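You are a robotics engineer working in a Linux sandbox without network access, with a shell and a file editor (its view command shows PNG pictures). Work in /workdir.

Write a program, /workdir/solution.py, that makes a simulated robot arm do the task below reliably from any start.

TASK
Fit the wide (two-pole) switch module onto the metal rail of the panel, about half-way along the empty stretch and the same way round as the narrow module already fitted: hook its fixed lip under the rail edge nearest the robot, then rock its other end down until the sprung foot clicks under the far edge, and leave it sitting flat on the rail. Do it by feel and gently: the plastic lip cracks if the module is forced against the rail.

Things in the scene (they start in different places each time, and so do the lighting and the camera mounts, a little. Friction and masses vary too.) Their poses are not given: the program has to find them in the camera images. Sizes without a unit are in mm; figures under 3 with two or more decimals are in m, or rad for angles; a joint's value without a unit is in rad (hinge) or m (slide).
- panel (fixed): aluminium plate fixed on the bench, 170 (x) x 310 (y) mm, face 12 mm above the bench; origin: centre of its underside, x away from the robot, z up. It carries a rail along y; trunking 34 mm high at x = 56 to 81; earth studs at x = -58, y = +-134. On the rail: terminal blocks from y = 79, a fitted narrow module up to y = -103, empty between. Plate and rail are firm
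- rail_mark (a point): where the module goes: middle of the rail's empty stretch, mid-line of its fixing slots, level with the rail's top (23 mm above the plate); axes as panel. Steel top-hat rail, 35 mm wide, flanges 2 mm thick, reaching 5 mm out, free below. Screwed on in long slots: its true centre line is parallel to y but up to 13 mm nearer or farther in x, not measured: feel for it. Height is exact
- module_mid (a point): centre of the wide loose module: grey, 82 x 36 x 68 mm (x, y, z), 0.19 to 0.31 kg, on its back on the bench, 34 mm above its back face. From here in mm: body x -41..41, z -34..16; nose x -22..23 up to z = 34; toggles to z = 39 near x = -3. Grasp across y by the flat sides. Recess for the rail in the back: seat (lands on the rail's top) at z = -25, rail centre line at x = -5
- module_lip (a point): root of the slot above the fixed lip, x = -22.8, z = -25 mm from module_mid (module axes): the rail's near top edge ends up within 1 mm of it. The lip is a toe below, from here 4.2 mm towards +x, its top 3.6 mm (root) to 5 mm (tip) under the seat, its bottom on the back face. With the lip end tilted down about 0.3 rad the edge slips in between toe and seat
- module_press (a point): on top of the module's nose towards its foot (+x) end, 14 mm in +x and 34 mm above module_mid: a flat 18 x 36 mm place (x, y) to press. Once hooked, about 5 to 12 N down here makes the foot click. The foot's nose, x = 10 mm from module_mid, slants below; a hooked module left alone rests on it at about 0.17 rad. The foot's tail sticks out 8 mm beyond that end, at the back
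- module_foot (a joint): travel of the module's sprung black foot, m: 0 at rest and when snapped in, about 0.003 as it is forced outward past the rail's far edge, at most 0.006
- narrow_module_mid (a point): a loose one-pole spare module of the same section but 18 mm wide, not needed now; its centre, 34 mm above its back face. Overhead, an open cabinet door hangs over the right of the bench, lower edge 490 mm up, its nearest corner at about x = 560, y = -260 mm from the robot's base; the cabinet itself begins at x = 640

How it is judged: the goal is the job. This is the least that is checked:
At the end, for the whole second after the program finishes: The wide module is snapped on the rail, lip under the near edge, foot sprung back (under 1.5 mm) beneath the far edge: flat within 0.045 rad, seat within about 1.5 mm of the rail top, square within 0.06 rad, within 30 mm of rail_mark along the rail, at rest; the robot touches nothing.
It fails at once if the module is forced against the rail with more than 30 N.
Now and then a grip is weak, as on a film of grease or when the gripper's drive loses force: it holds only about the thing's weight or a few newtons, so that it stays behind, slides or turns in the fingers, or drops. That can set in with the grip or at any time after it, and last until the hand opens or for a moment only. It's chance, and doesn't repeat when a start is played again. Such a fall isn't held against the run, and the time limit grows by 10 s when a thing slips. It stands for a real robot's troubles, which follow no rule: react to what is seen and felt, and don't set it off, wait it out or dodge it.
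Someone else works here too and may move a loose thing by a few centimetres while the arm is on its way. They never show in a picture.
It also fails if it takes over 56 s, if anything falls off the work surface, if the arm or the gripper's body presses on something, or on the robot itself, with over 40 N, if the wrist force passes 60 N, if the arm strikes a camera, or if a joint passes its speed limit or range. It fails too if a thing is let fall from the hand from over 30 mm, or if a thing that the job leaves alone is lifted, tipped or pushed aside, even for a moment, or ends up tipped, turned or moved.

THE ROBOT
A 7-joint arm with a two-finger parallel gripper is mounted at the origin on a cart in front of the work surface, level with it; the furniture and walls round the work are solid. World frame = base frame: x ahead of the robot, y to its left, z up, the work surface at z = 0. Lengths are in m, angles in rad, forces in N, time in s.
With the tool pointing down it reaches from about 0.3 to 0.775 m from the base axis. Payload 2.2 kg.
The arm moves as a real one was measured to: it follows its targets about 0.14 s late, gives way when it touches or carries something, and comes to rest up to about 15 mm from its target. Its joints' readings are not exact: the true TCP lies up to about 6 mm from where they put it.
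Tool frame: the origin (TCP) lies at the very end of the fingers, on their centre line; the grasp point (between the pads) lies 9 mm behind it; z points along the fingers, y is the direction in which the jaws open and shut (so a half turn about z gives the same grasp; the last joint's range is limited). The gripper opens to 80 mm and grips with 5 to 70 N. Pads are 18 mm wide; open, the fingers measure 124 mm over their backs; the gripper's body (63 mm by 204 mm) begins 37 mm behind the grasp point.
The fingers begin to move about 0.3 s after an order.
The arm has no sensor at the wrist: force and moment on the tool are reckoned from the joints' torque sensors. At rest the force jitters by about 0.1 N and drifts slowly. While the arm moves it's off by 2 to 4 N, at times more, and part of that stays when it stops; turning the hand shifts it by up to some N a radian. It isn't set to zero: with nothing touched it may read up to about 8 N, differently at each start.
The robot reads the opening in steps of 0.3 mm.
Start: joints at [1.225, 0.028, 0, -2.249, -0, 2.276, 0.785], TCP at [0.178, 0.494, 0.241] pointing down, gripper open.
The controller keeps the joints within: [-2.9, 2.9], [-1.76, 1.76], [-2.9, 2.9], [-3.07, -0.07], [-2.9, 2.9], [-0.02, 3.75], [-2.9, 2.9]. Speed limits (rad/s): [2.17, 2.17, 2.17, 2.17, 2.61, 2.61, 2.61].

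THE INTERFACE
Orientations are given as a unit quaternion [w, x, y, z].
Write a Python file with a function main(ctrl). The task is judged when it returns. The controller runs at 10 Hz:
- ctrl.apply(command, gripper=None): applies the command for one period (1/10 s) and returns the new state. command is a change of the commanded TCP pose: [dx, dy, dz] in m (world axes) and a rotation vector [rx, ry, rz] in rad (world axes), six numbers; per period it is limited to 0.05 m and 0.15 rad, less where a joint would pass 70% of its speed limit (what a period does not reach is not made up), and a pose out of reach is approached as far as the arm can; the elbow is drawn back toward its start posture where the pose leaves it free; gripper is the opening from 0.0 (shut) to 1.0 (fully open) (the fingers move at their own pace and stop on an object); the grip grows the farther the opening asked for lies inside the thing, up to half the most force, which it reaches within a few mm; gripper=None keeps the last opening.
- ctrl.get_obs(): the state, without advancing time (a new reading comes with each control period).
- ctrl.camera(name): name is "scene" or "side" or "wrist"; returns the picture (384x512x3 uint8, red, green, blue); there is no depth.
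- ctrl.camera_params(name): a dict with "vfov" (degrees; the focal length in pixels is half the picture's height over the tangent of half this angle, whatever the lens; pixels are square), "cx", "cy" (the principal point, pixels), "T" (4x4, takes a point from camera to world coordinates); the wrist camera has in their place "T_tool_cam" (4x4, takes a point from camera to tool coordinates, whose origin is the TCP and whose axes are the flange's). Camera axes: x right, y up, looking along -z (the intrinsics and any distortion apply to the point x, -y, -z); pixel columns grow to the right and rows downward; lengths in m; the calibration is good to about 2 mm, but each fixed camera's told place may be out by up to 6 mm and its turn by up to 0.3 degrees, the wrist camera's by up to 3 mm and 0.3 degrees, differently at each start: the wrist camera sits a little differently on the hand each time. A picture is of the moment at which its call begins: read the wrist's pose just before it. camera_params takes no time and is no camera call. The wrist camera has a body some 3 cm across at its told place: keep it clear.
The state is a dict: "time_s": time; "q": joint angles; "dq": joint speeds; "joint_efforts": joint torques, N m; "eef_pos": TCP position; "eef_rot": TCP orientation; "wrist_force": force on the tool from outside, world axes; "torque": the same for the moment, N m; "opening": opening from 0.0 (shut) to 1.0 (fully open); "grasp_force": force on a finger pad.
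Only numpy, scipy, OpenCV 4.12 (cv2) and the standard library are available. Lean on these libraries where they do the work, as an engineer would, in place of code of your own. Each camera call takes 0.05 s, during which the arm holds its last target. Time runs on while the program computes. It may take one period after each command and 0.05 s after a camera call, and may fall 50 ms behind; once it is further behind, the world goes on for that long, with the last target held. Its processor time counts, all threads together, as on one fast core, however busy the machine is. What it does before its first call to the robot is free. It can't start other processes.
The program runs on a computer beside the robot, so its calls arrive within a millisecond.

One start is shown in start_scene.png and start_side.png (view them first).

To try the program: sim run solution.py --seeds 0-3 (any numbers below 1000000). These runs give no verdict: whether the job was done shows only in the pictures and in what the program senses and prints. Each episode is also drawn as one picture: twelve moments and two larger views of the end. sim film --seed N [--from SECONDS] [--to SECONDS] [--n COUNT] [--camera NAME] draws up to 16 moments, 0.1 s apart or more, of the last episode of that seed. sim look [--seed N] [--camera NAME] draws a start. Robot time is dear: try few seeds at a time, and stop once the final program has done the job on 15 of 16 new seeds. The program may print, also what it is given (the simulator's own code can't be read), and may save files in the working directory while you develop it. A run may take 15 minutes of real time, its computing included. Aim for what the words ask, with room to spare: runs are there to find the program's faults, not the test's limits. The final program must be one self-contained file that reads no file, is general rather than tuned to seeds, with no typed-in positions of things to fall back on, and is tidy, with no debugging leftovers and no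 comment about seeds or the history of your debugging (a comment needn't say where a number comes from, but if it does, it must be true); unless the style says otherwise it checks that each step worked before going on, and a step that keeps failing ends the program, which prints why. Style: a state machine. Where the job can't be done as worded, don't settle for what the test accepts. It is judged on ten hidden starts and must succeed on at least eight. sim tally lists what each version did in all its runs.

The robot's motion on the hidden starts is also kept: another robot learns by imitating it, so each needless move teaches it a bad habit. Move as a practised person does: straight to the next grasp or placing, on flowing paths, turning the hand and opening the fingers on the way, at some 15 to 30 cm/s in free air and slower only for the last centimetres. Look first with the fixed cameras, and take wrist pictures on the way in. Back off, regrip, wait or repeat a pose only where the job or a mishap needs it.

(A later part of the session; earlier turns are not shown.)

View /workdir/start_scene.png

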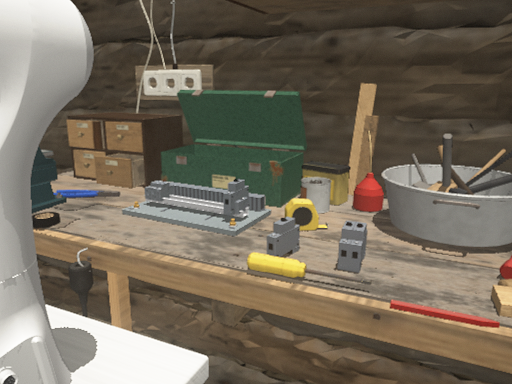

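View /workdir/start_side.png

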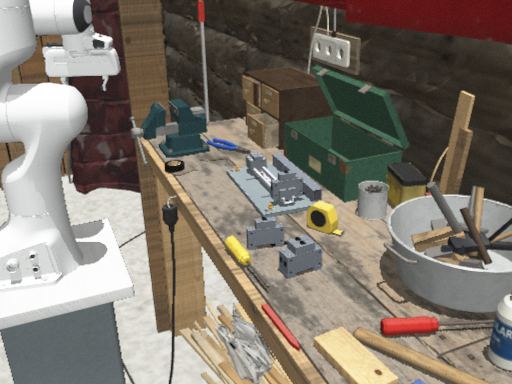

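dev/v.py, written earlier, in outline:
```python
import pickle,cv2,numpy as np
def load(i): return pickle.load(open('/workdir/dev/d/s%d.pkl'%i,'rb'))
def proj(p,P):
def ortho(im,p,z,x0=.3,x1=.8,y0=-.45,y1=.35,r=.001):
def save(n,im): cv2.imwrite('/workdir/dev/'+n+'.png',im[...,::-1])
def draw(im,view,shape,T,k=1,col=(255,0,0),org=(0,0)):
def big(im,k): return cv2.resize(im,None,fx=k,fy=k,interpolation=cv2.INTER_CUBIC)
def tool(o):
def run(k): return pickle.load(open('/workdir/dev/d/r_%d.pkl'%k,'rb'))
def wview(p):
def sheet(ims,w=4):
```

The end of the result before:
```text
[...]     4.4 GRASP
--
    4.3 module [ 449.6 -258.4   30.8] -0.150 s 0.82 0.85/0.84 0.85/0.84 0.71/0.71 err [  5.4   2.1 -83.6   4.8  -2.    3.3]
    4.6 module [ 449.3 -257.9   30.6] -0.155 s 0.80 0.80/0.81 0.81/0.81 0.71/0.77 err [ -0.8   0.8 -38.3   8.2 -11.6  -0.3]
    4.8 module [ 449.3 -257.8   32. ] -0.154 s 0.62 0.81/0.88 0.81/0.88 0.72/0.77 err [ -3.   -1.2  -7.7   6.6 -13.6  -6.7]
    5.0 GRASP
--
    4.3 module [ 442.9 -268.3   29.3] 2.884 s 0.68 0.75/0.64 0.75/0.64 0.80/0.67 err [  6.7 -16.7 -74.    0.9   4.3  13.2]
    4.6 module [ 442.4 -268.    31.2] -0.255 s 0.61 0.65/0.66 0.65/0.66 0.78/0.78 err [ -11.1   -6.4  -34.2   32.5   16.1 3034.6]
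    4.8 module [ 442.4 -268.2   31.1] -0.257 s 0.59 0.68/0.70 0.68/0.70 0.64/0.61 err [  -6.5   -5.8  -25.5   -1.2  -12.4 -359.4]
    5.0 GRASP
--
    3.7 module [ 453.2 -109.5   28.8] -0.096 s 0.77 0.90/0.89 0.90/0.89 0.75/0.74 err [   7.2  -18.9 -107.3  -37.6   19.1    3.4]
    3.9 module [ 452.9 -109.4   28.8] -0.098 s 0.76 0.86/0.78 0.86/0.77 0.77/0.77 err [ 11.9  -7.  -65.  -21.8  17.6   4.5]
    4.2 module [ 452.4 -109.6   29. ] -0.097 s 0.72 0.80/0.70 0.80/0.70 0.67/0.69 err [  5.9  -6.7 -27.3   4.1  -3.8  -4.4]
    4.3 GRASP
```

```bash
cd /workdir/dev; cp o.txt o1.txt; for s in 3 6 10; do awk "/^seed $s: ran/,/LOG/" o.txt | awk '/TOUCH/,/LOG/' | cut -c1-130; echo; done;  awk "/^seed 9: ran/,/GRASP/" o.txt; python3 - <<'E'
from v import *
ims=[]
for k in (67423459,59075169,64754151):
    log,pics=run(k); ims+=[lab(p[2],'%.1f'%p[1]['time_s']) for p in (pics[-11],pics[-10],pics[-9],pics[-3])]
log,pics=run(52459197); ims+=[lab(p[2],'%.1f'%p[1]['time_s']) for p in pics[7:11]]
save('a',sheet(ims))
E
```

View /workdir/dev/a.png

```text
    8.3 TOUCH
    8.4 touch [  3.5   4.1 -12.6] tilt 0.330 F [0. 0. 0.] trim [ 10.9   3.7   5.4   0.8 -24.8  -5.2] 35.0
    8.5 touch [  3.    2.4 -12.9] tilt 0.333 F [ 0.6  0.4 -1.6] trim [ 10.    4.9   4.9   2.3 -24.3  -5.7] 35.0
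    8.6 touch [  2.8   1.1 -12.8] tilt 0.336 F [0.1 0.2 0.8] trim [  9.    5.5   3.9   4.  -23.2  -6.7] 35.0
    8.7 touch [  2.7   0.8 -12.6] tilt 0.338 F [-1.  -0.1  3. ] trim [  7.9   5.7   2.2   5.8 -21.2  -8.5] 35.0
    8.7 HOOK
    8.8 hook [  2.5   0.7 -12.5] tilt 0.339 F [-1.1  0.2  3.7] trim [  9.9   5.9   2.2   7.9 -18.8 -10.6] 35.0
    8.9 hook [  2.5   0.9 -12.5] tilt 0.339 F [-1.8  1.   3.2] trim [ 11.9   6.    2.6  10.  -16.  -12.9] 35.0
    9.0 hook [  2.4   0.9 -12.4] tilt 0.339 F [-1.3  1.   2.7] trim [ 13.9   6.2   2.7  12.  -13.3 -14.7] 35.0
    9.0 held [ -0.5  -0.2  -0.3   7.2 -57.9  -2.3] q 0.93 grip 35.0 gap 35.5 foot 0.0
    9.2 hook [  4.4   0.6 -13.4] tilt 0.284 F [-1.9  0.4  2.7] trim [ 12.8   6.4   2.6  13.3 -10.7 -15.1] 35.0
    9.2 hook [  3.9   0.1 -13.1] tilt 0.284 F [-2.2 -0.   3.3] trim [ 11.4   6.5   2.4  13.6  -8.2 -13.2] 35.0
    9.3 hook [  3.2  -1.  -13.1] tilt 0.284 F [-2.8  0.5  2.8] trim [ 10.2   6.6   2.6  13.2  -5.6 -10. ] 35.0
    9.3 held [ -0.7  -0.2  -0.4   7.4 -76.5  -6.5] q 0.93 grip 35.0 gap 35.5 foot 0.0
    9.5 hook [  3.4  -2.2 -13.6] tilt 0.265 F [-2.3  0.3  2.9] trim [ 9.3  6.4  2.5 12.  -2.9 -6.2] 35.0
    9.6 hook [  1.6  -3.1 -13.5] tilt 0.265 F [ 0.4  1.6 -0.2] trim [ 9.   5.8  2.4 10.5 -0.6 -3. ] 35.0
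    9.7 hook [ -0.9  -3.8 -12.7] tilt 0.266 F [0.3 1.8 1.5] trim [11.1  5.   0.8  8.6  2.  -0.5] 35.0
    9.7 held [ -0.7  -0.1  -0.4   6.7 -73.4  -8.4] q 0.92 grip 35.0 gap 35.5 foot 0.0
    9.8 hook [ -4.5  -3.5 -10.8] tilt 0.269 F [ 2.7  2.3 -1.6] trim [13.1  4.   0.1  6.6  4.8  1. ] 35.0
    9.9 hook [-6.4 -2.5 -8. ] tilt 0.268 F [ 3.   2.2 -3.1] trim [15.1  3.  -1.9  4.7  7.4  1.7] 35.0
    10.1 hook [-7.1 -1.3 -4.3] tilt 0.263 F [-2.8  2.7  6.5] trim [17.1  2.2 -3.9  3.4  9.8  2.2] 35.0
    10.1 held [ -0.9  -0.1  -0.4   7.  -86.8  -6.7] q 0.93 grip 35.0 gap 35.5 foot 0.0
    10.2 hook [-6.6 -1.3 -4.8] tilt 0.244 F [-3.5  2.1  5.8] trim [19.2  1.8 -2.1  2.6 10.8  2.7] 35.0
    10.3 hook [-6.7 -1.2 -4.9] tilt 0.240 F [-4.   2.   4.6] trim [21.2  1.4 -0.7  2.5 10.1  2.9] 35.0
    10.4 hook [-6.8 -1.2 -5. ] tilt 0.237 F [-4.5  2.5  3.1] trim [23.2  1.   0.1  2.7  8.3  3. ] 35.0
    10.4 held [ -0.9  -0.1  -0.6   8.2 -90.7  -5.2] q 0.93 grip 35.0 gap 35.5 foot 0.0
    10.6 hook [-6.7 -1.4 -5.3] tilt 0.230 F [-5.2  3.   2.6] trim [24.9  0.6  0.1  3.2  5.4  3. ] 35.0
    10.6 ROCK
    10.7 rock [-6.6 -1.3 -5.3] tilt 0.227 F [-4.8  3.   2.8] trim [24.3  0.  -0.6  3.8  1.7  2.8] 35.0
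    10.8 rock [-6.6 -1.3 -5.5] tilt 0.215 F [-3.   2.8  1.5] trim [24.  -0.5 -2.6  4.4 -2.9  2.8] 35.0
    10.8 rock [-6.6 -1.3 -5.6] tilt 0.198 F [-3.6  3.8  3.1] trim [24.5 -0.9 -4.6  5.1 -7.3  2.7] 35.0
    10.8 held [ -0.9  -0.2  -0.6   8.2 -91.   -4.3] q 0.93 grip 35.0 gap 35.5 foot 0.0
    11.0 rock [-6.8 -1.3 -5.8] tilt 0.173 F [-4.   3.8  4.5] trim [24.7 -1.4 -6.6  5.8 -9.3  2.5] 35.0
    11.1 rock [-6.8 -1.3 -5.9] tilt 0.156 F [-3.5  3.8  4.9] trim [24.7 -1.9 -8.3  6.2 -7.5  2.5] 35.0
    11.2 rock [-6.9 -1.3 -6.1] tilt 0.133 F [-3.3  4.2  5.7] trim [23.9 -2.3 -9.9  6.6 -5.9  2.6] 35.0
    11.2 held [ -0.7  -0.1  -0.9  10.2 -95.9  -4.9] q 0.86 grip 35.0 gap 35.5 foot 0.0
    11.3 rock [-7.2 -1.2 -6.6] tilt 0.098 F [-3.7  4.7  5.4] trim [ 23.3  -2.8 -11.    7.1  -4.8   2.7] 35.0
    11.4 rock [-7.3 -1.1 -6.7] tilt 0.079 F [-3.4  5.   5.7] trim [ 22.5  -3.2 -12.3   7.6  -1.4   2.9] 35.0
    11.6 rock [-7.4 -1.1 -6.8] tilt 0.056 F [-2.9  4.2  6.1] trim [ 21.8  -3.6 -13.5   8.1   1.    3.2] 35.0
    11.6 held [  -0.9   -0.2   -0.9    8.6 -105.    -3.3] q 0.85 grip 35.0 gap 35.5 foot 4.8
    11.7 rock [-7.8 -1.  -6.8] tilt 0.026 F [-2.7  4.5  6.2] trim [ 21.4  -4.1 -14.4   8.6   3.1   3.5] 35.0
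    11.8 rock [-8.4 -0.9 -6.6] tilt 0.016 F [-2.2  4.7  6.6] trim [ 21.   -4.4 -15.3   8.8   6.4   3.7] 35.0
    11.9 rock [-8.9 -0.9 -6.3] tilt 0.007 F [-1.6  5.3  6.2] trim [ 20.9  -4.7 -16.1   8.9   9.4   3.9] 35.0
    11.9 held [  -1.4   -0.1   -1.2   10.7 -147.    -3.3] q 0.91 grip 35.0 gap 35.5 foot 0.0
    Gave up: slipped
    LOG 67423459

    8.4 TOUCH
    8.5 touch [ 5.6  2.6 -7.9] tilt 0.330 F [0. 0. 0.] trim [  9.9   3.1   3.9  -2.6 -25.7  -5.3] 34.8
    8.6 touch [ 6.3  0.9 -5.9] tilt 0.332 F [-0.1  0.   0.3] trim [  9.2   3.8   4.3  -1.4 -25.7  -5. ] 34.8
    8.7 touch [ 6.9 -0.3 -5.1] tilt 0.333 F [-0.2  0.5  0.1] trim [  8.5   4.1   4.7  -0.  -25.2  -5.5] 34.8
    8.8 touch [ 7.3 -0.9 -4.5] tilt 0.333 F [-0.1  0.4  0.4] trim [  7.8   3.9   4.8   1.3 -24.5  -6.6] 34.8
    8.9 touch [ 7.8 -0.9 -3.6] tilt 0.334 F [-0.2 -0.3  0.7] trim [  7.3   3.6   4.7   2.8 -23.5  -8.1] 34.8
    9.0 touch [ 8.6 -0.5 -2.2] tilt 0.334 F [0.3 0.6 0.3] trim [  6.7   3.3   4.4   4.2 -22.5  -9.8] 34.8
    9.1 touch [ 9.5 -0.1 -0.3] tilt 0.333 F [-0.7 -0.5  4.3] trim [  6.3   3.1   4.    5.7 -21.5 -11.5] 34.8
    9.1 HOOK
    9.2 hook [ 9.3 -0.1 -0.1] tilt 0.335 F [-2.6 -0.8  4.9] trim [  5.9   3.1   4.7   7.2 -20.5 -13.3] 34.8
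    9.3 hook [ 9.2 -0.1 -0.1] tilt 0.335 F [-2.7 -0.5  4.4] trim [  5.5   3.    5.6   8.4 -19.1 -15.2] 34.8
    9.4 hook [ 8.6 -0.  -0.2] tilt 0.336 F [-1.3 -1.4  2. ] trim [  5.3   2.9   6.3   9.5 -17.6 -16.7] 34.8
    9.4 held [ 0.  0.  0. -0. -0. -0.] q 0.26 grip 34.8 gap 35.5 foot 0.0
    Gave up: slipped
    LOG 59075169

    7.4 TOUCH
    7.5 touch [ 4.6  2.8 -7.7] tilt 0.330 F [0. 0. 0.] trim [ 10.7   3.    5.1  -3.6 -27.8  -4.8] 35.0
    7.6 touch [ 5.8  0.7 -5.8] tilt 0.332 F [-0.2 -0.1 -0.4] trim [  9.8   3.8   5.5  -2.3 -28.2  -4.4] 35.0
    7.7 touch [ 6.6 -0.8 -4.9] tilt 0.333 F [ 0.5 -0.1  0.1] trim [  8.9   4.1   5.9  -1.  -27.9  -4.5] 30.4
    7.8 touch [ 7.  -1.6 -4.4] tilt 0.334 F [ 0.7 -0.1 -0.5] trim [  8.1   3.9   6.    0.2 -27.2  -5.1] 30.2
    7.9 touch [ 6.8 -1.7 -4.1] tilt 0.336 F [-0.5 -0.2  1.9] trim [  7.4   3.4   5.9   1.5 -26.1  -6.2] 30.2
    8.0 touch [ 6.6 -1.7 -3.9] tilt 0.337 F [-1.1 -0.4  3.2] trim [  6.7   3.    5.5   2.6 -24.5  -7.5] 30.2
    8.0 HOOK
    8.1 hook [ 6.4 -1.6 -3.9] tilt 0.338 F [-1.4 -0.2  3.4] trim [  5.8   2.5   5.5   3.5 -22.6  -8.7] 30.2
    8.2 hook [ 6.4 -1.7 -3.9] tilt 0.338 F [-1.3 -0.1  3.4] trim [  4.9   2.1   5.8   4.4 -20.4 -10. ] 30.2
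    8.3 hook [ 6.4 -1.7 -3.9] tilt 0.338 F [-1.4 -0.1  3.5] trim [  4.3   1.6   6.    5.2 -18.1 -11.3] 30.2
    8.3 held [ -4.9   0.    4.7   5.5 -48.6   1.5] q 0.94 grip 30.2 gap 35.5 foot 0.0
    Gave up: slipped
    LOG 64754151

seed 9: ran (11.52 s, 0.23 s of it while the program computed)
  peaks (forces smoothed over 0.04 s; joint_speed as a share of its limit): {'wrist_N': 19.39, 'joint_speed': 0.54}; upsets: ['module was moved 22 mm at 3.7 s']
  printed:
    0.0 SURVEY
    0.1 APPROACH
    2.2 panel [608.  174.7  -0.8] 0.093 q 0.65 rail -16.0 0.52 [592.1 173.2  -0.8]
    2.5 panel [608.4 161.8  -1.5] 0.092 q 0.93 rail -16.5 0.82 [592.  160.3  -1.5]
    2.7 panel [607.7 161.1  -1.1] 0.093 q 0.93 rail -16.5 0.82 [591.3 159.5  -1.1]
    3.6 module [ 432.4 -253.1   28.9] -0.267 s 0.62 0.15/0.09 0.67/0.65 0.59/0.42 err [ -17.8 -118.6 -136.8  -15.4    3.9 -163.1]
    3.8 module [ 443.4 -270.6   29.9] -0.264 s 0.64 0.15/0.10 0.72/0.67 0.61/0.50 err [  -0.4  -82.4 -135.9  -26.3   22.5  -59.3]
    4.1 module [ 442.7 -269.7   28.8] -0.254 s 0.67 0.69/0.70 0.69/0.70 0.54/0.51 err [  17.1  -49.6 -112.8  -23.4   27.4   -7.2]
    4.3 module [ 442.9 -268.3   29.3] 2.884 s 0.68 0.75/0.64 0.75/0.64 0.80/0.67 err [  6.7 -16.7 -74.    0.9   4.3  13.2]
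    4.6 module [ 442.4 -268.    31.2] -0.255 s 0.61 0.65/0.66 0.65/0.66 0.78/0.78 err [ -11.1   -6.4  -34.2   32.5   16.1 3034.6]
    4.8 module [ 442.4 -268.2   31.1] -0.257 s 0.59 0.68/0.70 0.68/0.70 0.64/0.61 err [  -6.5   -5.8  -25.5   -1.2  -12.4 -359.4]
    5.0 GRASP
```

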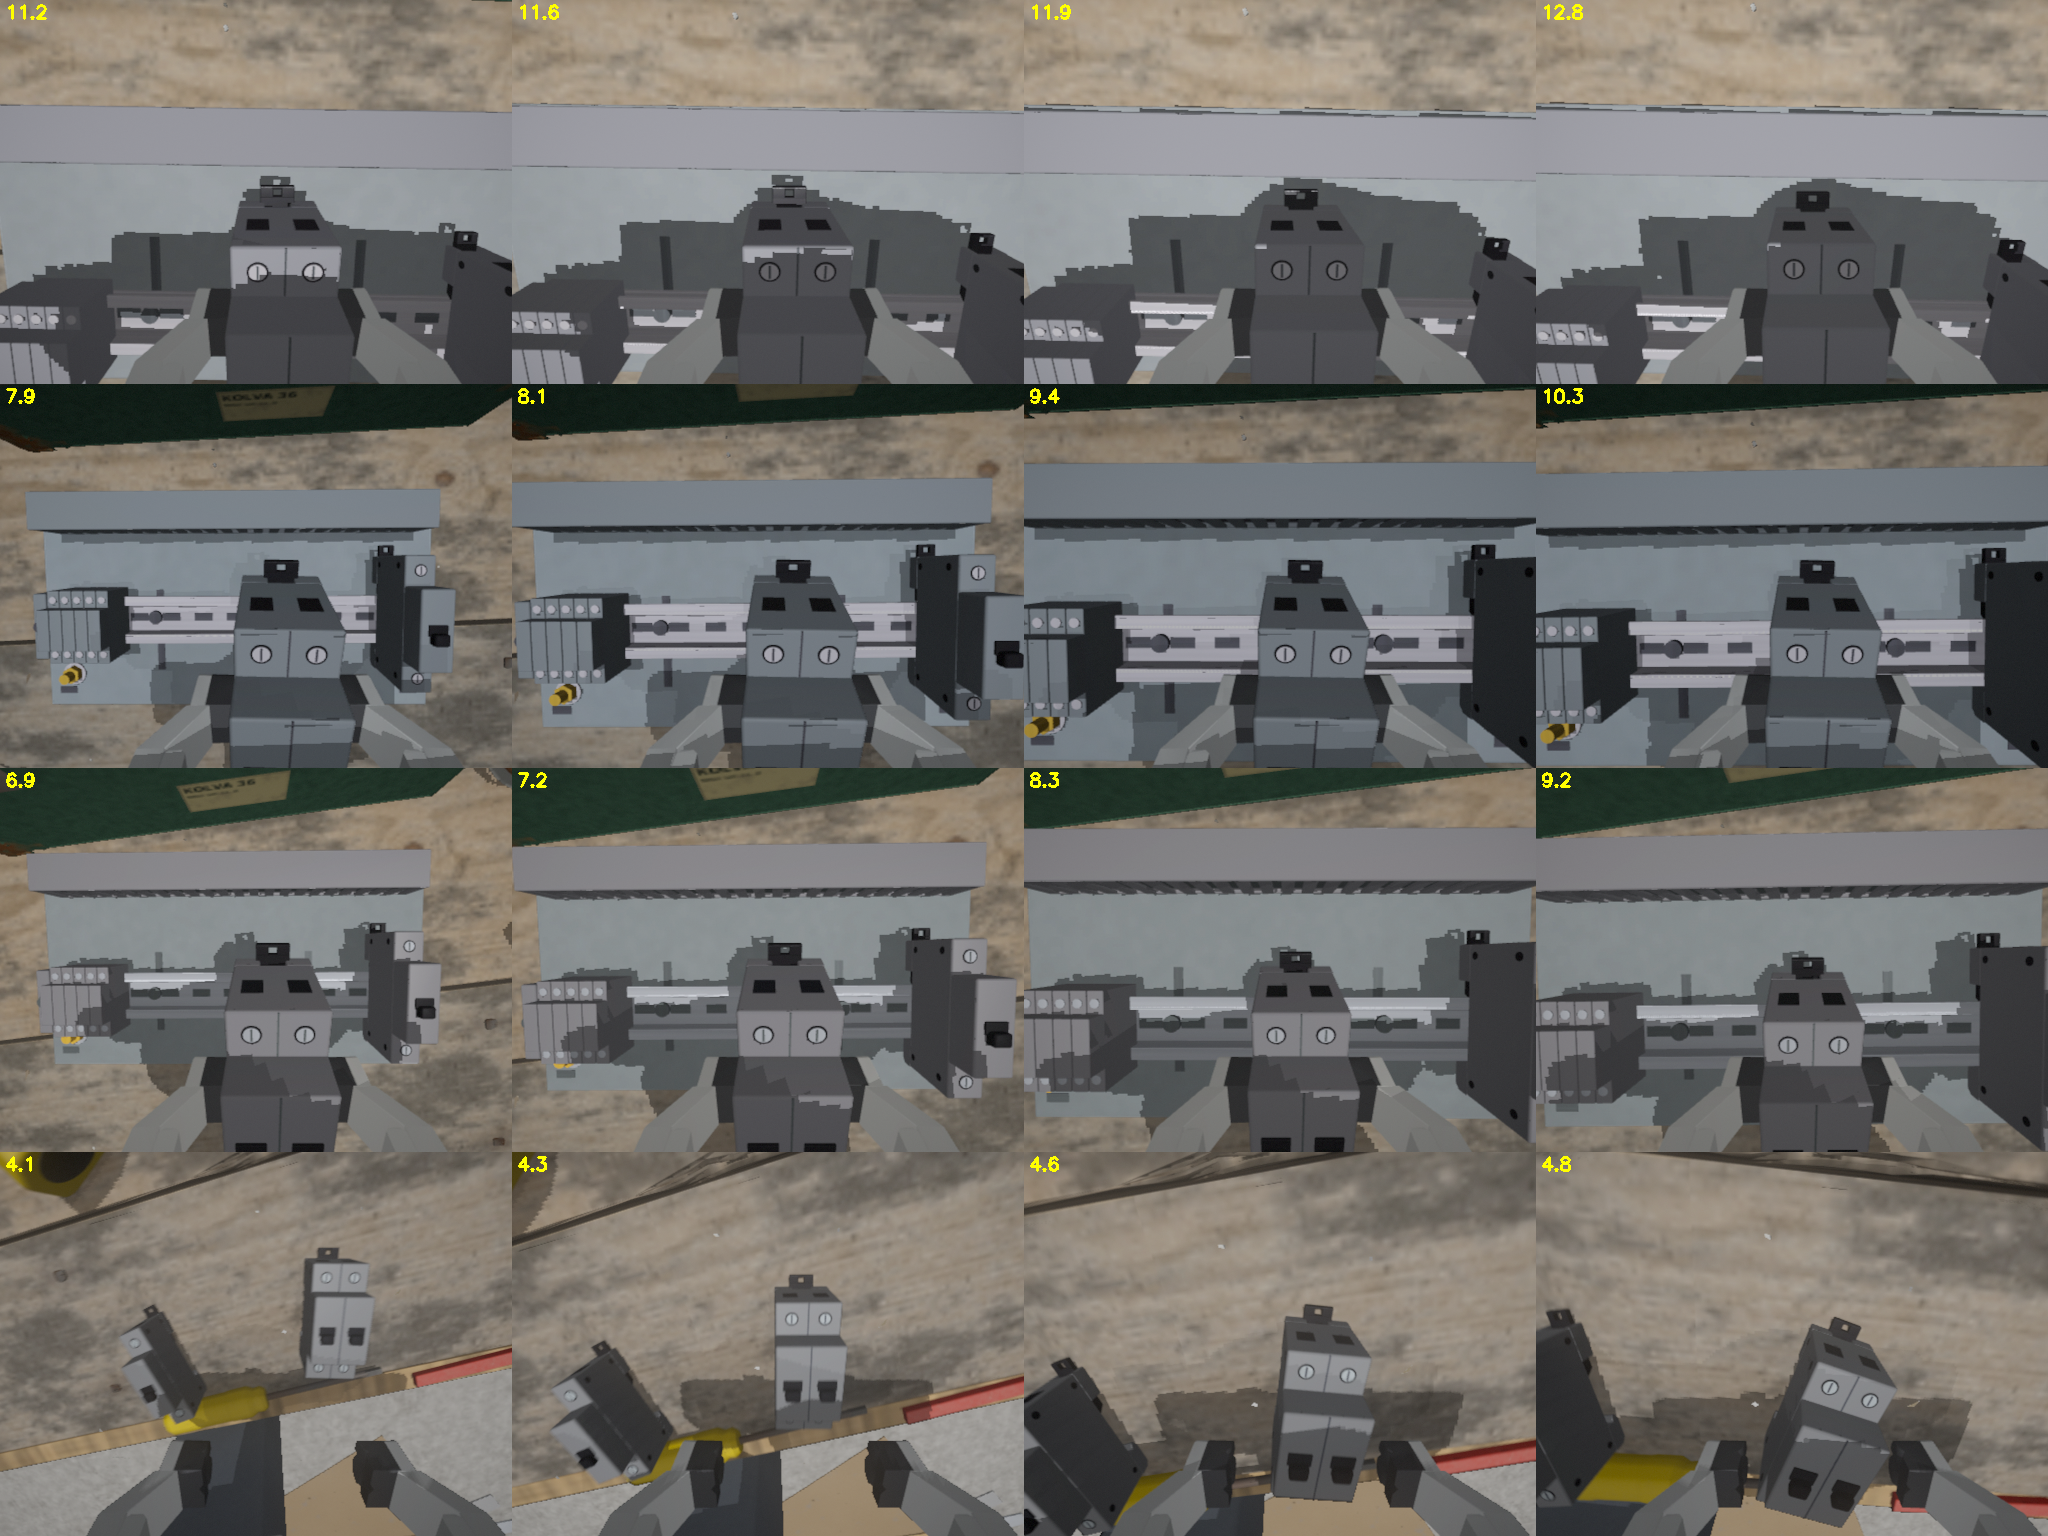

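```bash
cd /workdir/dev; grep -E "^seed.*ran|panel" o1.txt; awk "/^seed 3: ran/,/TOUCH/" o1.txt | grep held; awk "/^seed 6: ran/,/TOUCH/" o1.txt | grep held;  awk "/^seed 10: ran/,/TOUCH/" o1.txt | grep held
```

```text
seed 3: ran (14.25 s, 0.25 s of it while the program computed)
    2.2 panel [575.9 159.7  -0.8] 0.026 q 0.87 rail -32.5 0.70 [543.4 158.8  -0.8]
    2.5 panel [575.4 159.4  -1.5] 0.026 q 0.90 rail -33.0 0.51 [542.5 158.6  -1.5]
    2.8 panel [575.1 159.2  -1.3] 0.026 q 0.91 rail -32.5 0.77 [542.6 158.4  -1.3]
    7.2 panel [573.9 159.7  -1.3] 0.028 q 0.91 rail -32.5 0.82 [541.4 158.8  -1.3]
    7.4 panel [574.1 159.8  -1.6] 0.029 q 0.93 rail -33.0 0.59 [541.1 158.9  -1.6]
    7.7 panel [574.3 159.9  -1.7] 0.029 q 0.88 rail -14.5 0.39 [559.8 159.5  -1.7]
    7.9 panel [574.  159.9  -2. ] 0.029 q 0.56 rail -14.5 0.39 [559.5 159.4  -2. ]
    8.2 panel [574.2 159.1  -3.2] 0.031 q 0.52 rail -33.5 0.79 [540.7 158.1  -3.2]
seed 4: ran (14.03 s, 0.23 s of it while the program computed)
    2.2 panel [610.5 187.   -4.2] -0.140 q 0.97 rail -19.5 0.74 [591.2 189.8  -4.2]
    2.5 panel [610.  186.5  -4.5] -0.141 q 1.00 rail -19.0 0.61 [591.2 189.2  -4.5]
    2.7 panel [609.3 186.3  -4.8] -0.141 q 0.95 rail -19.0 0.64 [590.5 189.   -4.7]
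    6.4 panel [608.6 186.7  -4.5] -0.139 q 0.97 rail -19.5 0.73 [589.3 189.4  -4.5]
    6.7 panel [609.3 186.7  -4.6] -0.139 q 0.97 rail -19.5 0.72 [590.  189.4  -4.6]
    6.9 panel [609.8 186.5  -4.8] -0.139 q 0.94 rail -19.5 0.75 [590.5 189.2  -4.8]
    7.2 panel [610.  186.6  -4.9] -0.140 q 0.76 rail -19.5 0.69 [590.7 189.3  -4.9]
    7.4 panel [609.8 186.5  -4.7] -0.139 q 0.70 rail -19.5 0.76 [590.5 189.2  -4.7]
    12.7 panel [609.3 186.2  -5.4] -0.139 q 0.80 rail -19.5 0.68 [590.  188.9  -5.4]
seed 5: ran (14.92 s, 0.23 s of it while the program computed)
    2.2 panel [607.2 215.3  -3.5] -0.076 q 0.97 rail -33.5 0.68 [573.8 217.8  -3.5]
    2.5 panel [606.9 214.8  -3.9] -0.075 q 0.91 rail -33.5 0.79 [573.4 217.3  -3.9]
    2.7 panel [606.2 214.6  -4.3] -0.076 q 0.98 rail -33.5 0.79 [572.8 217.1  -4.3]
    7.4 panel [605.4 215.4  -4.2] -0.074 q 0.92 rail -33.5 0.85 [572.  217.9  -4.2]
    7.7 panel [605.8 215.7  -3.8] -0.074 q 0.93 rail -33.5 0.83 [572.4 218.2  -3.8]
    7.9 panel [605.9 215.5  -3.8] -0.074 q 0.87 rail -34.0 0.80 [572.  218.   -3.8]
    8.2 panel [605.9 216.1  -5.2] -0.074 q 0.53 rail -34.0 0.81 [572.  218.6  -5.2]
    8.4 panel [605.7 214.6  -4.8] -0.073 q 0.51 rail -34.0 0.81 [571.8 217.1  -4.8]
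    13.6 panel [605.6 213.   -2. ] -0.076 q 0.61 rail -32.5 0.58 [573.2 215.4  -2. ]
seed 6: ran (11.74 s, 0.24 s of it while the program computed)
    2.2 panel [594.8 182.9  -0.1] -0.042 q 0.81 rail -9.5 0.53 [585.3 183.3  -0.1]
    2.5 panel [593.9 168.9   0.3] -0.042 q 0.98 rail -9.5 0.85 [584.4 169.3   0.3]
    2.7 panel [593.3 168.7   0.1] -0.042 q 0.96 rail -9.0 0.82 [584.3 169.1   0.1]
    7.4 panel [591.6 169.2  -0.1] -0.041 q 0.87 rail -9.5 0.79 [582.1 169.6  -0.1]
    7.6 panel [591.9 168.9  -0.3] -0.041 q 0.89 rail -9.5 0.57 [582.4 169.3  -0.3]
    7.9 panel [591.9 169.   -1.7] -0.040 q 0.87 rail -10.0 0.46 [581.9 169.5  -1.7]
    8.1 panel [591.9 168.3  -2.4] -0.039 q 0.64 rail -10.0 0.50 [581.9 168.7  -2.4]
seed 7: ran (14.07 s, 0.28 s of it while the program computed)
    2.0 panel [597.4 226.6  -0.9] -0.090 q 0.94 rail -27.0 0.83 [570.5 229.   -0.9]
    2.3 panel [597.1 225.8  -1.6] -0.091 q 0.90 rail -27.0 0.78 [570.2 228.3  -1.6]
    2.5 panel [596.6 225.7  -1.8] -0.091 q 0.89 rail -27.0 0.82 [569.7 228.1  -1.8]
    6.8 panel [595.4 226.3  -1.8] -0.090 q 0.96 rail -27.5 0.74 [568.  228.8  -1.9]
    7.0 panel [595.9 226.2  -2. ] -0.090 q 0.92 rail -27.5 0.81 [568.5 228.6  -2. ]
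    7.3 panel [596.2 225.9  -2.1] -0.089 q 0.92 rail -28.0 0.77 [568.3 228.4  -2.2]
    7.5 panel [596.  226.6  -2.8] -0.089 q 0.62 rail -27.5 0.90 [568.6 229.1  -2.8]
    12.7 panel [598.1 224.1  -0.7] -0.088 q 0.38 rail -28.0 0.51 [570.2 226.5  -0.7]
seed 8: ran (14.97 s, 0.23 s of it while the program computed)
    2.0 panel [586.1 233.6  -0.5] 0.095 q 0.93 rail -12.5 0.88 [573.7 232.5  -0.5]
    2.3 panel [585.6 233.2  -1.3] 0.094 q 0.92 rail -12.5 0.83 [573.1 232.1  -1.3]
    2.5 panel [585.  232.7  -1.8] 0.093 q 0.94 rail -12.5 0.86 [572.6 231.5  -1.8]
    7.8 panel [584.1 236.   -2.7] 0.097 q 0.97 rail -13.0 0.83 [571.2 234.7  -2.7]
    8.1 panel [584.  235.8  -3.1] 0.097 q 0.95 rail -12.5 0.89 [571.5 234.6  -3.1]
    8.3 panel [583.7 236.1  -4. ] 0.096 q 0.82 rail -13.0 0.86 [570.7 234.9  -4. ]
    8.6 panel [583.4 236.4  -3.6] 0.097 q 0.65 rail -13.0 0.58 [570.5 235.2  -3.6]
    13.6 panel [583.4 235.4  -3.5] 0.096 q 0.56 rail -13.0 0.76 [570.4 234.2  -3.5]
seed 9: ran (11.52 s, 0.23 s of it while the program computed)
    2.2 panel [608.  174.7  -0.8] 0.093 q 0.65 rail -16.0 0.52 [592.1 173.2  -0.8]
    2.5 panel [608.4 161.8  -1.5] 0.092 q 0.93 rail -16.5 0.82 [592.  160.3  -1.5]
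    2.7 panel [607.7 161.1  -1.1] 0.093 q 0.93 rail -16.5 0.82 [591.3 159.5  -1.1]
    7.5 panel [607.2 165.1  -2. ] 0.096 q 0.92 rail -16.5 0.78 [590.8 163.5  -2. ]
    7.7 panel [607.3 164.6  -4. ] 0.096 q 0.72 rail -17.0 0.77 [590.4 163.   -4.1]
    8.0 panel [607.3 163.3  -3.7] 0.096 q 0.55 rail -17.0 0.61 [590.4 161.7  -3.8]
    8.2 panel [606.9 165.5  -3.2] 0.096 q 0.58 rail -17.0 0.51 [590.  163.9  -3.2]
seed 10: ran (10.68 s, 0.23 s of it while the program computed)
    2.2 panel [610.2 171.8  -2.5] -0.118 q 0.73 rail -21.5 0.42 [588.9 174.3  -2.5]
    2.5 panel [608.4 157.9  -3.6] -0.118 q 0.95 rail -22.0 0.57 [586.6 160.5  -3.6]
    2.7 panel [608.  157.8  -3.8] -0.120 q 0.91 rail -21.5 0.78 [586.6 160.4  -3.8]
    6.4 panel [607.4 158.6  -3.7] -0.117 q 0.96 rail -21.5 0.81 [586.1 161.2  -3.7]
    6.7 panel [607.9 158.6  -4.3] -0.117 q 0.91 rail -22.0 0.80 [586.1 161.2  -4.3]
    6.9 panel [608.2 158.5  -4.3] -0.117 q 0.89 rail -22.0 0.81 [586.3 161.1  -4.3]
    7.2 panel [608.2 159.   -6.2] -0.116 q 0.54 rail -22.5 0.83 [585.9 161.6  -6.2]
    5.4 held [-0.   1.7  0.1 -3.3 -0.8 16. ] q 0.93 grip 34.9 gap 35.5 foot 0.0
    5.7 held [ 0.1 -0.1 -0.2  1.3 -0.2  2.3] q 0.93 grip 34.9 gap 35.5 foot 0.0
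    5.9 held [ 0.  -0.1 -0.1  1.8  1.5  1.8] q 0.93 grip 34.9 gap 35.5 foot 0.0
    6.2 held [ 0.   0.   0.   1.2  2.3 -0.1] q 0.92 grip 34.9 gap 35.5 foot 0.0
    6.4 held [-0.1 -0.   0.4  1.5  6.1  1. ] q 0.91 grip 34.9 gap 35.5 foot 0.0
    6.7 held [ 0.2 -0.2 -0.2  1.2  3.4  5. ] q 0.91 grip 34.9 gap 35.5 foot 0.0
    6.9 held [ 0.3 -0.3 -0.2  4.1  4.8  8.1] q 0.85 grip 34.9 gap 35.5 foot 0.0
    7.2 held [ 0.3 -0.1 -0.3 -0.3  2.8  4.7] q 0.91 grip 34.9 gap 35.5 foot 0.0
    7.4 held [ 0.2  0.  -0.2  1.1  0.7  1.4] q 0.93 grip 34.9 gap 35.5 foot 0.0
    7.7 held [ 0.2 -0.  -0.3  2.1  0.6  2.9] q 0.93 grip 34.9 gap 35.5 foot 0.0
    7.9 held [ 0.2 -0.  -0.4  1.3 -2.4  4.6] q 0.93 grip 34.9 gap 35.5 foot 0.0
    8.2 held [ 0.2 -0.1 -0.3  2.6 -2.9  5.7] q 0.93 grip 34.9 gap 35.5 foot 0.0
    5.4 held [ 0.  0.  0. -0. -0. -0.] q 0.27 grip 34.8 gap 35.5 foot 0.0
    5.6 held [ 0.  0.  0. -0. -0. -0.] q 0.23 grip 34.8 gap 35.5 foot 0.0
    5.9 held [ 0.  0.  0. -0. -0. -0.] q 0.27 grip 34.8 gap 35.5 foot 0.0
    6.1 held [ 0.  0.  0. -0. -0. -0.] q 0.20 grip 34.8 gap 35.5 foot 0.0
    6.4 held [ 0.  0.  0. -0. -0. -0.] q 0.25 grip 34.8 gap 35.5 foot 0.0
    6.6 held [ 0.  0.  0. -0. -0. -0.] q 0.27 grip 34.8 gap 35.5 foot 0.0
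    6.9 held [ 0.  0.  0. -0. -0. -0.] q 0.22 grip 34.8 gap 35.5 foot 0.0
    7.1 held [ 0.  0.  0. -0. -0. -0.] q 0.25 grip 34.8 gap 35.5 foot 0.0
    7.4 held [ 0.  0.  0. -0. -0. -0.] q 0.28 grip 34.8 gap 35.5 foot 0.0
    7.6 held [ 0.  0.  0. -0. -0. -0.] q 0.28 grip 34.8 gap 35.5 foot 0.0
    7.9 held [ 0.  0.  0. -0. -0. -0.] q 0.25 grip 34.8 gap 35.5 foot 0.0
    8.1 held [ 0.  0.  0. -0. -0. -0.] q 0.25 grip 34.8 gap 35.5 foot 0.0
    4.9 held [ 0.1 -0.5 -1.1 -1.  -2.3 -1.4] q 0.94 grip 35.0 gap 35.5 foot 0.0
    5.2 held [-0.  -0.   0.   0.7 -3.5  0.2] q 0.94 grip 35.0 gap 35.5 foot 0.0
    5.4 held [-0.  -0.   0.   0.2  1.  -0.6] q 0.94 grip 35.0 gap 35.5 foot 0.0
    5.7 held [ 0.  -0.  -0.1  0.7  0.  -0.1] q 0.94 grip 35.0 gap 35.5 foot 0.0
    5.9 held [ 0.1 -0.  -0.   0.3  2.9 -0.3] q 0.94 grip 35.0 gap 35.5 foot 0.0
    6.2 held [ 0.1  0.  -0.  -1.   3.5 -3. ] q 0.94 grip 35.0 gap 35.5 foot 0.0
    6.4 held [ 0.   0.1 -0.  -1.8 -1.4 -3. ] q 0.91 grip 35.0 gap 35.5 foot 0.2
    6.7 held [ 0.1  0.1 -0.1 -0.3 -1.2 -1.5] q 0.94 grip 35.0 gap 35.5 foot 0.2
    6.9 held [ 0.1  0.  -0.1  0.1 -1.8 -0.8] q 0.94 grip 35.0 gap 35.5 foot 0.0
    7.2 held [ 0.1  0.  -0.1  0.5 -0.8 -0.6] q 0.94 grip 35.0 gap 35.5 foot 0.2
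```

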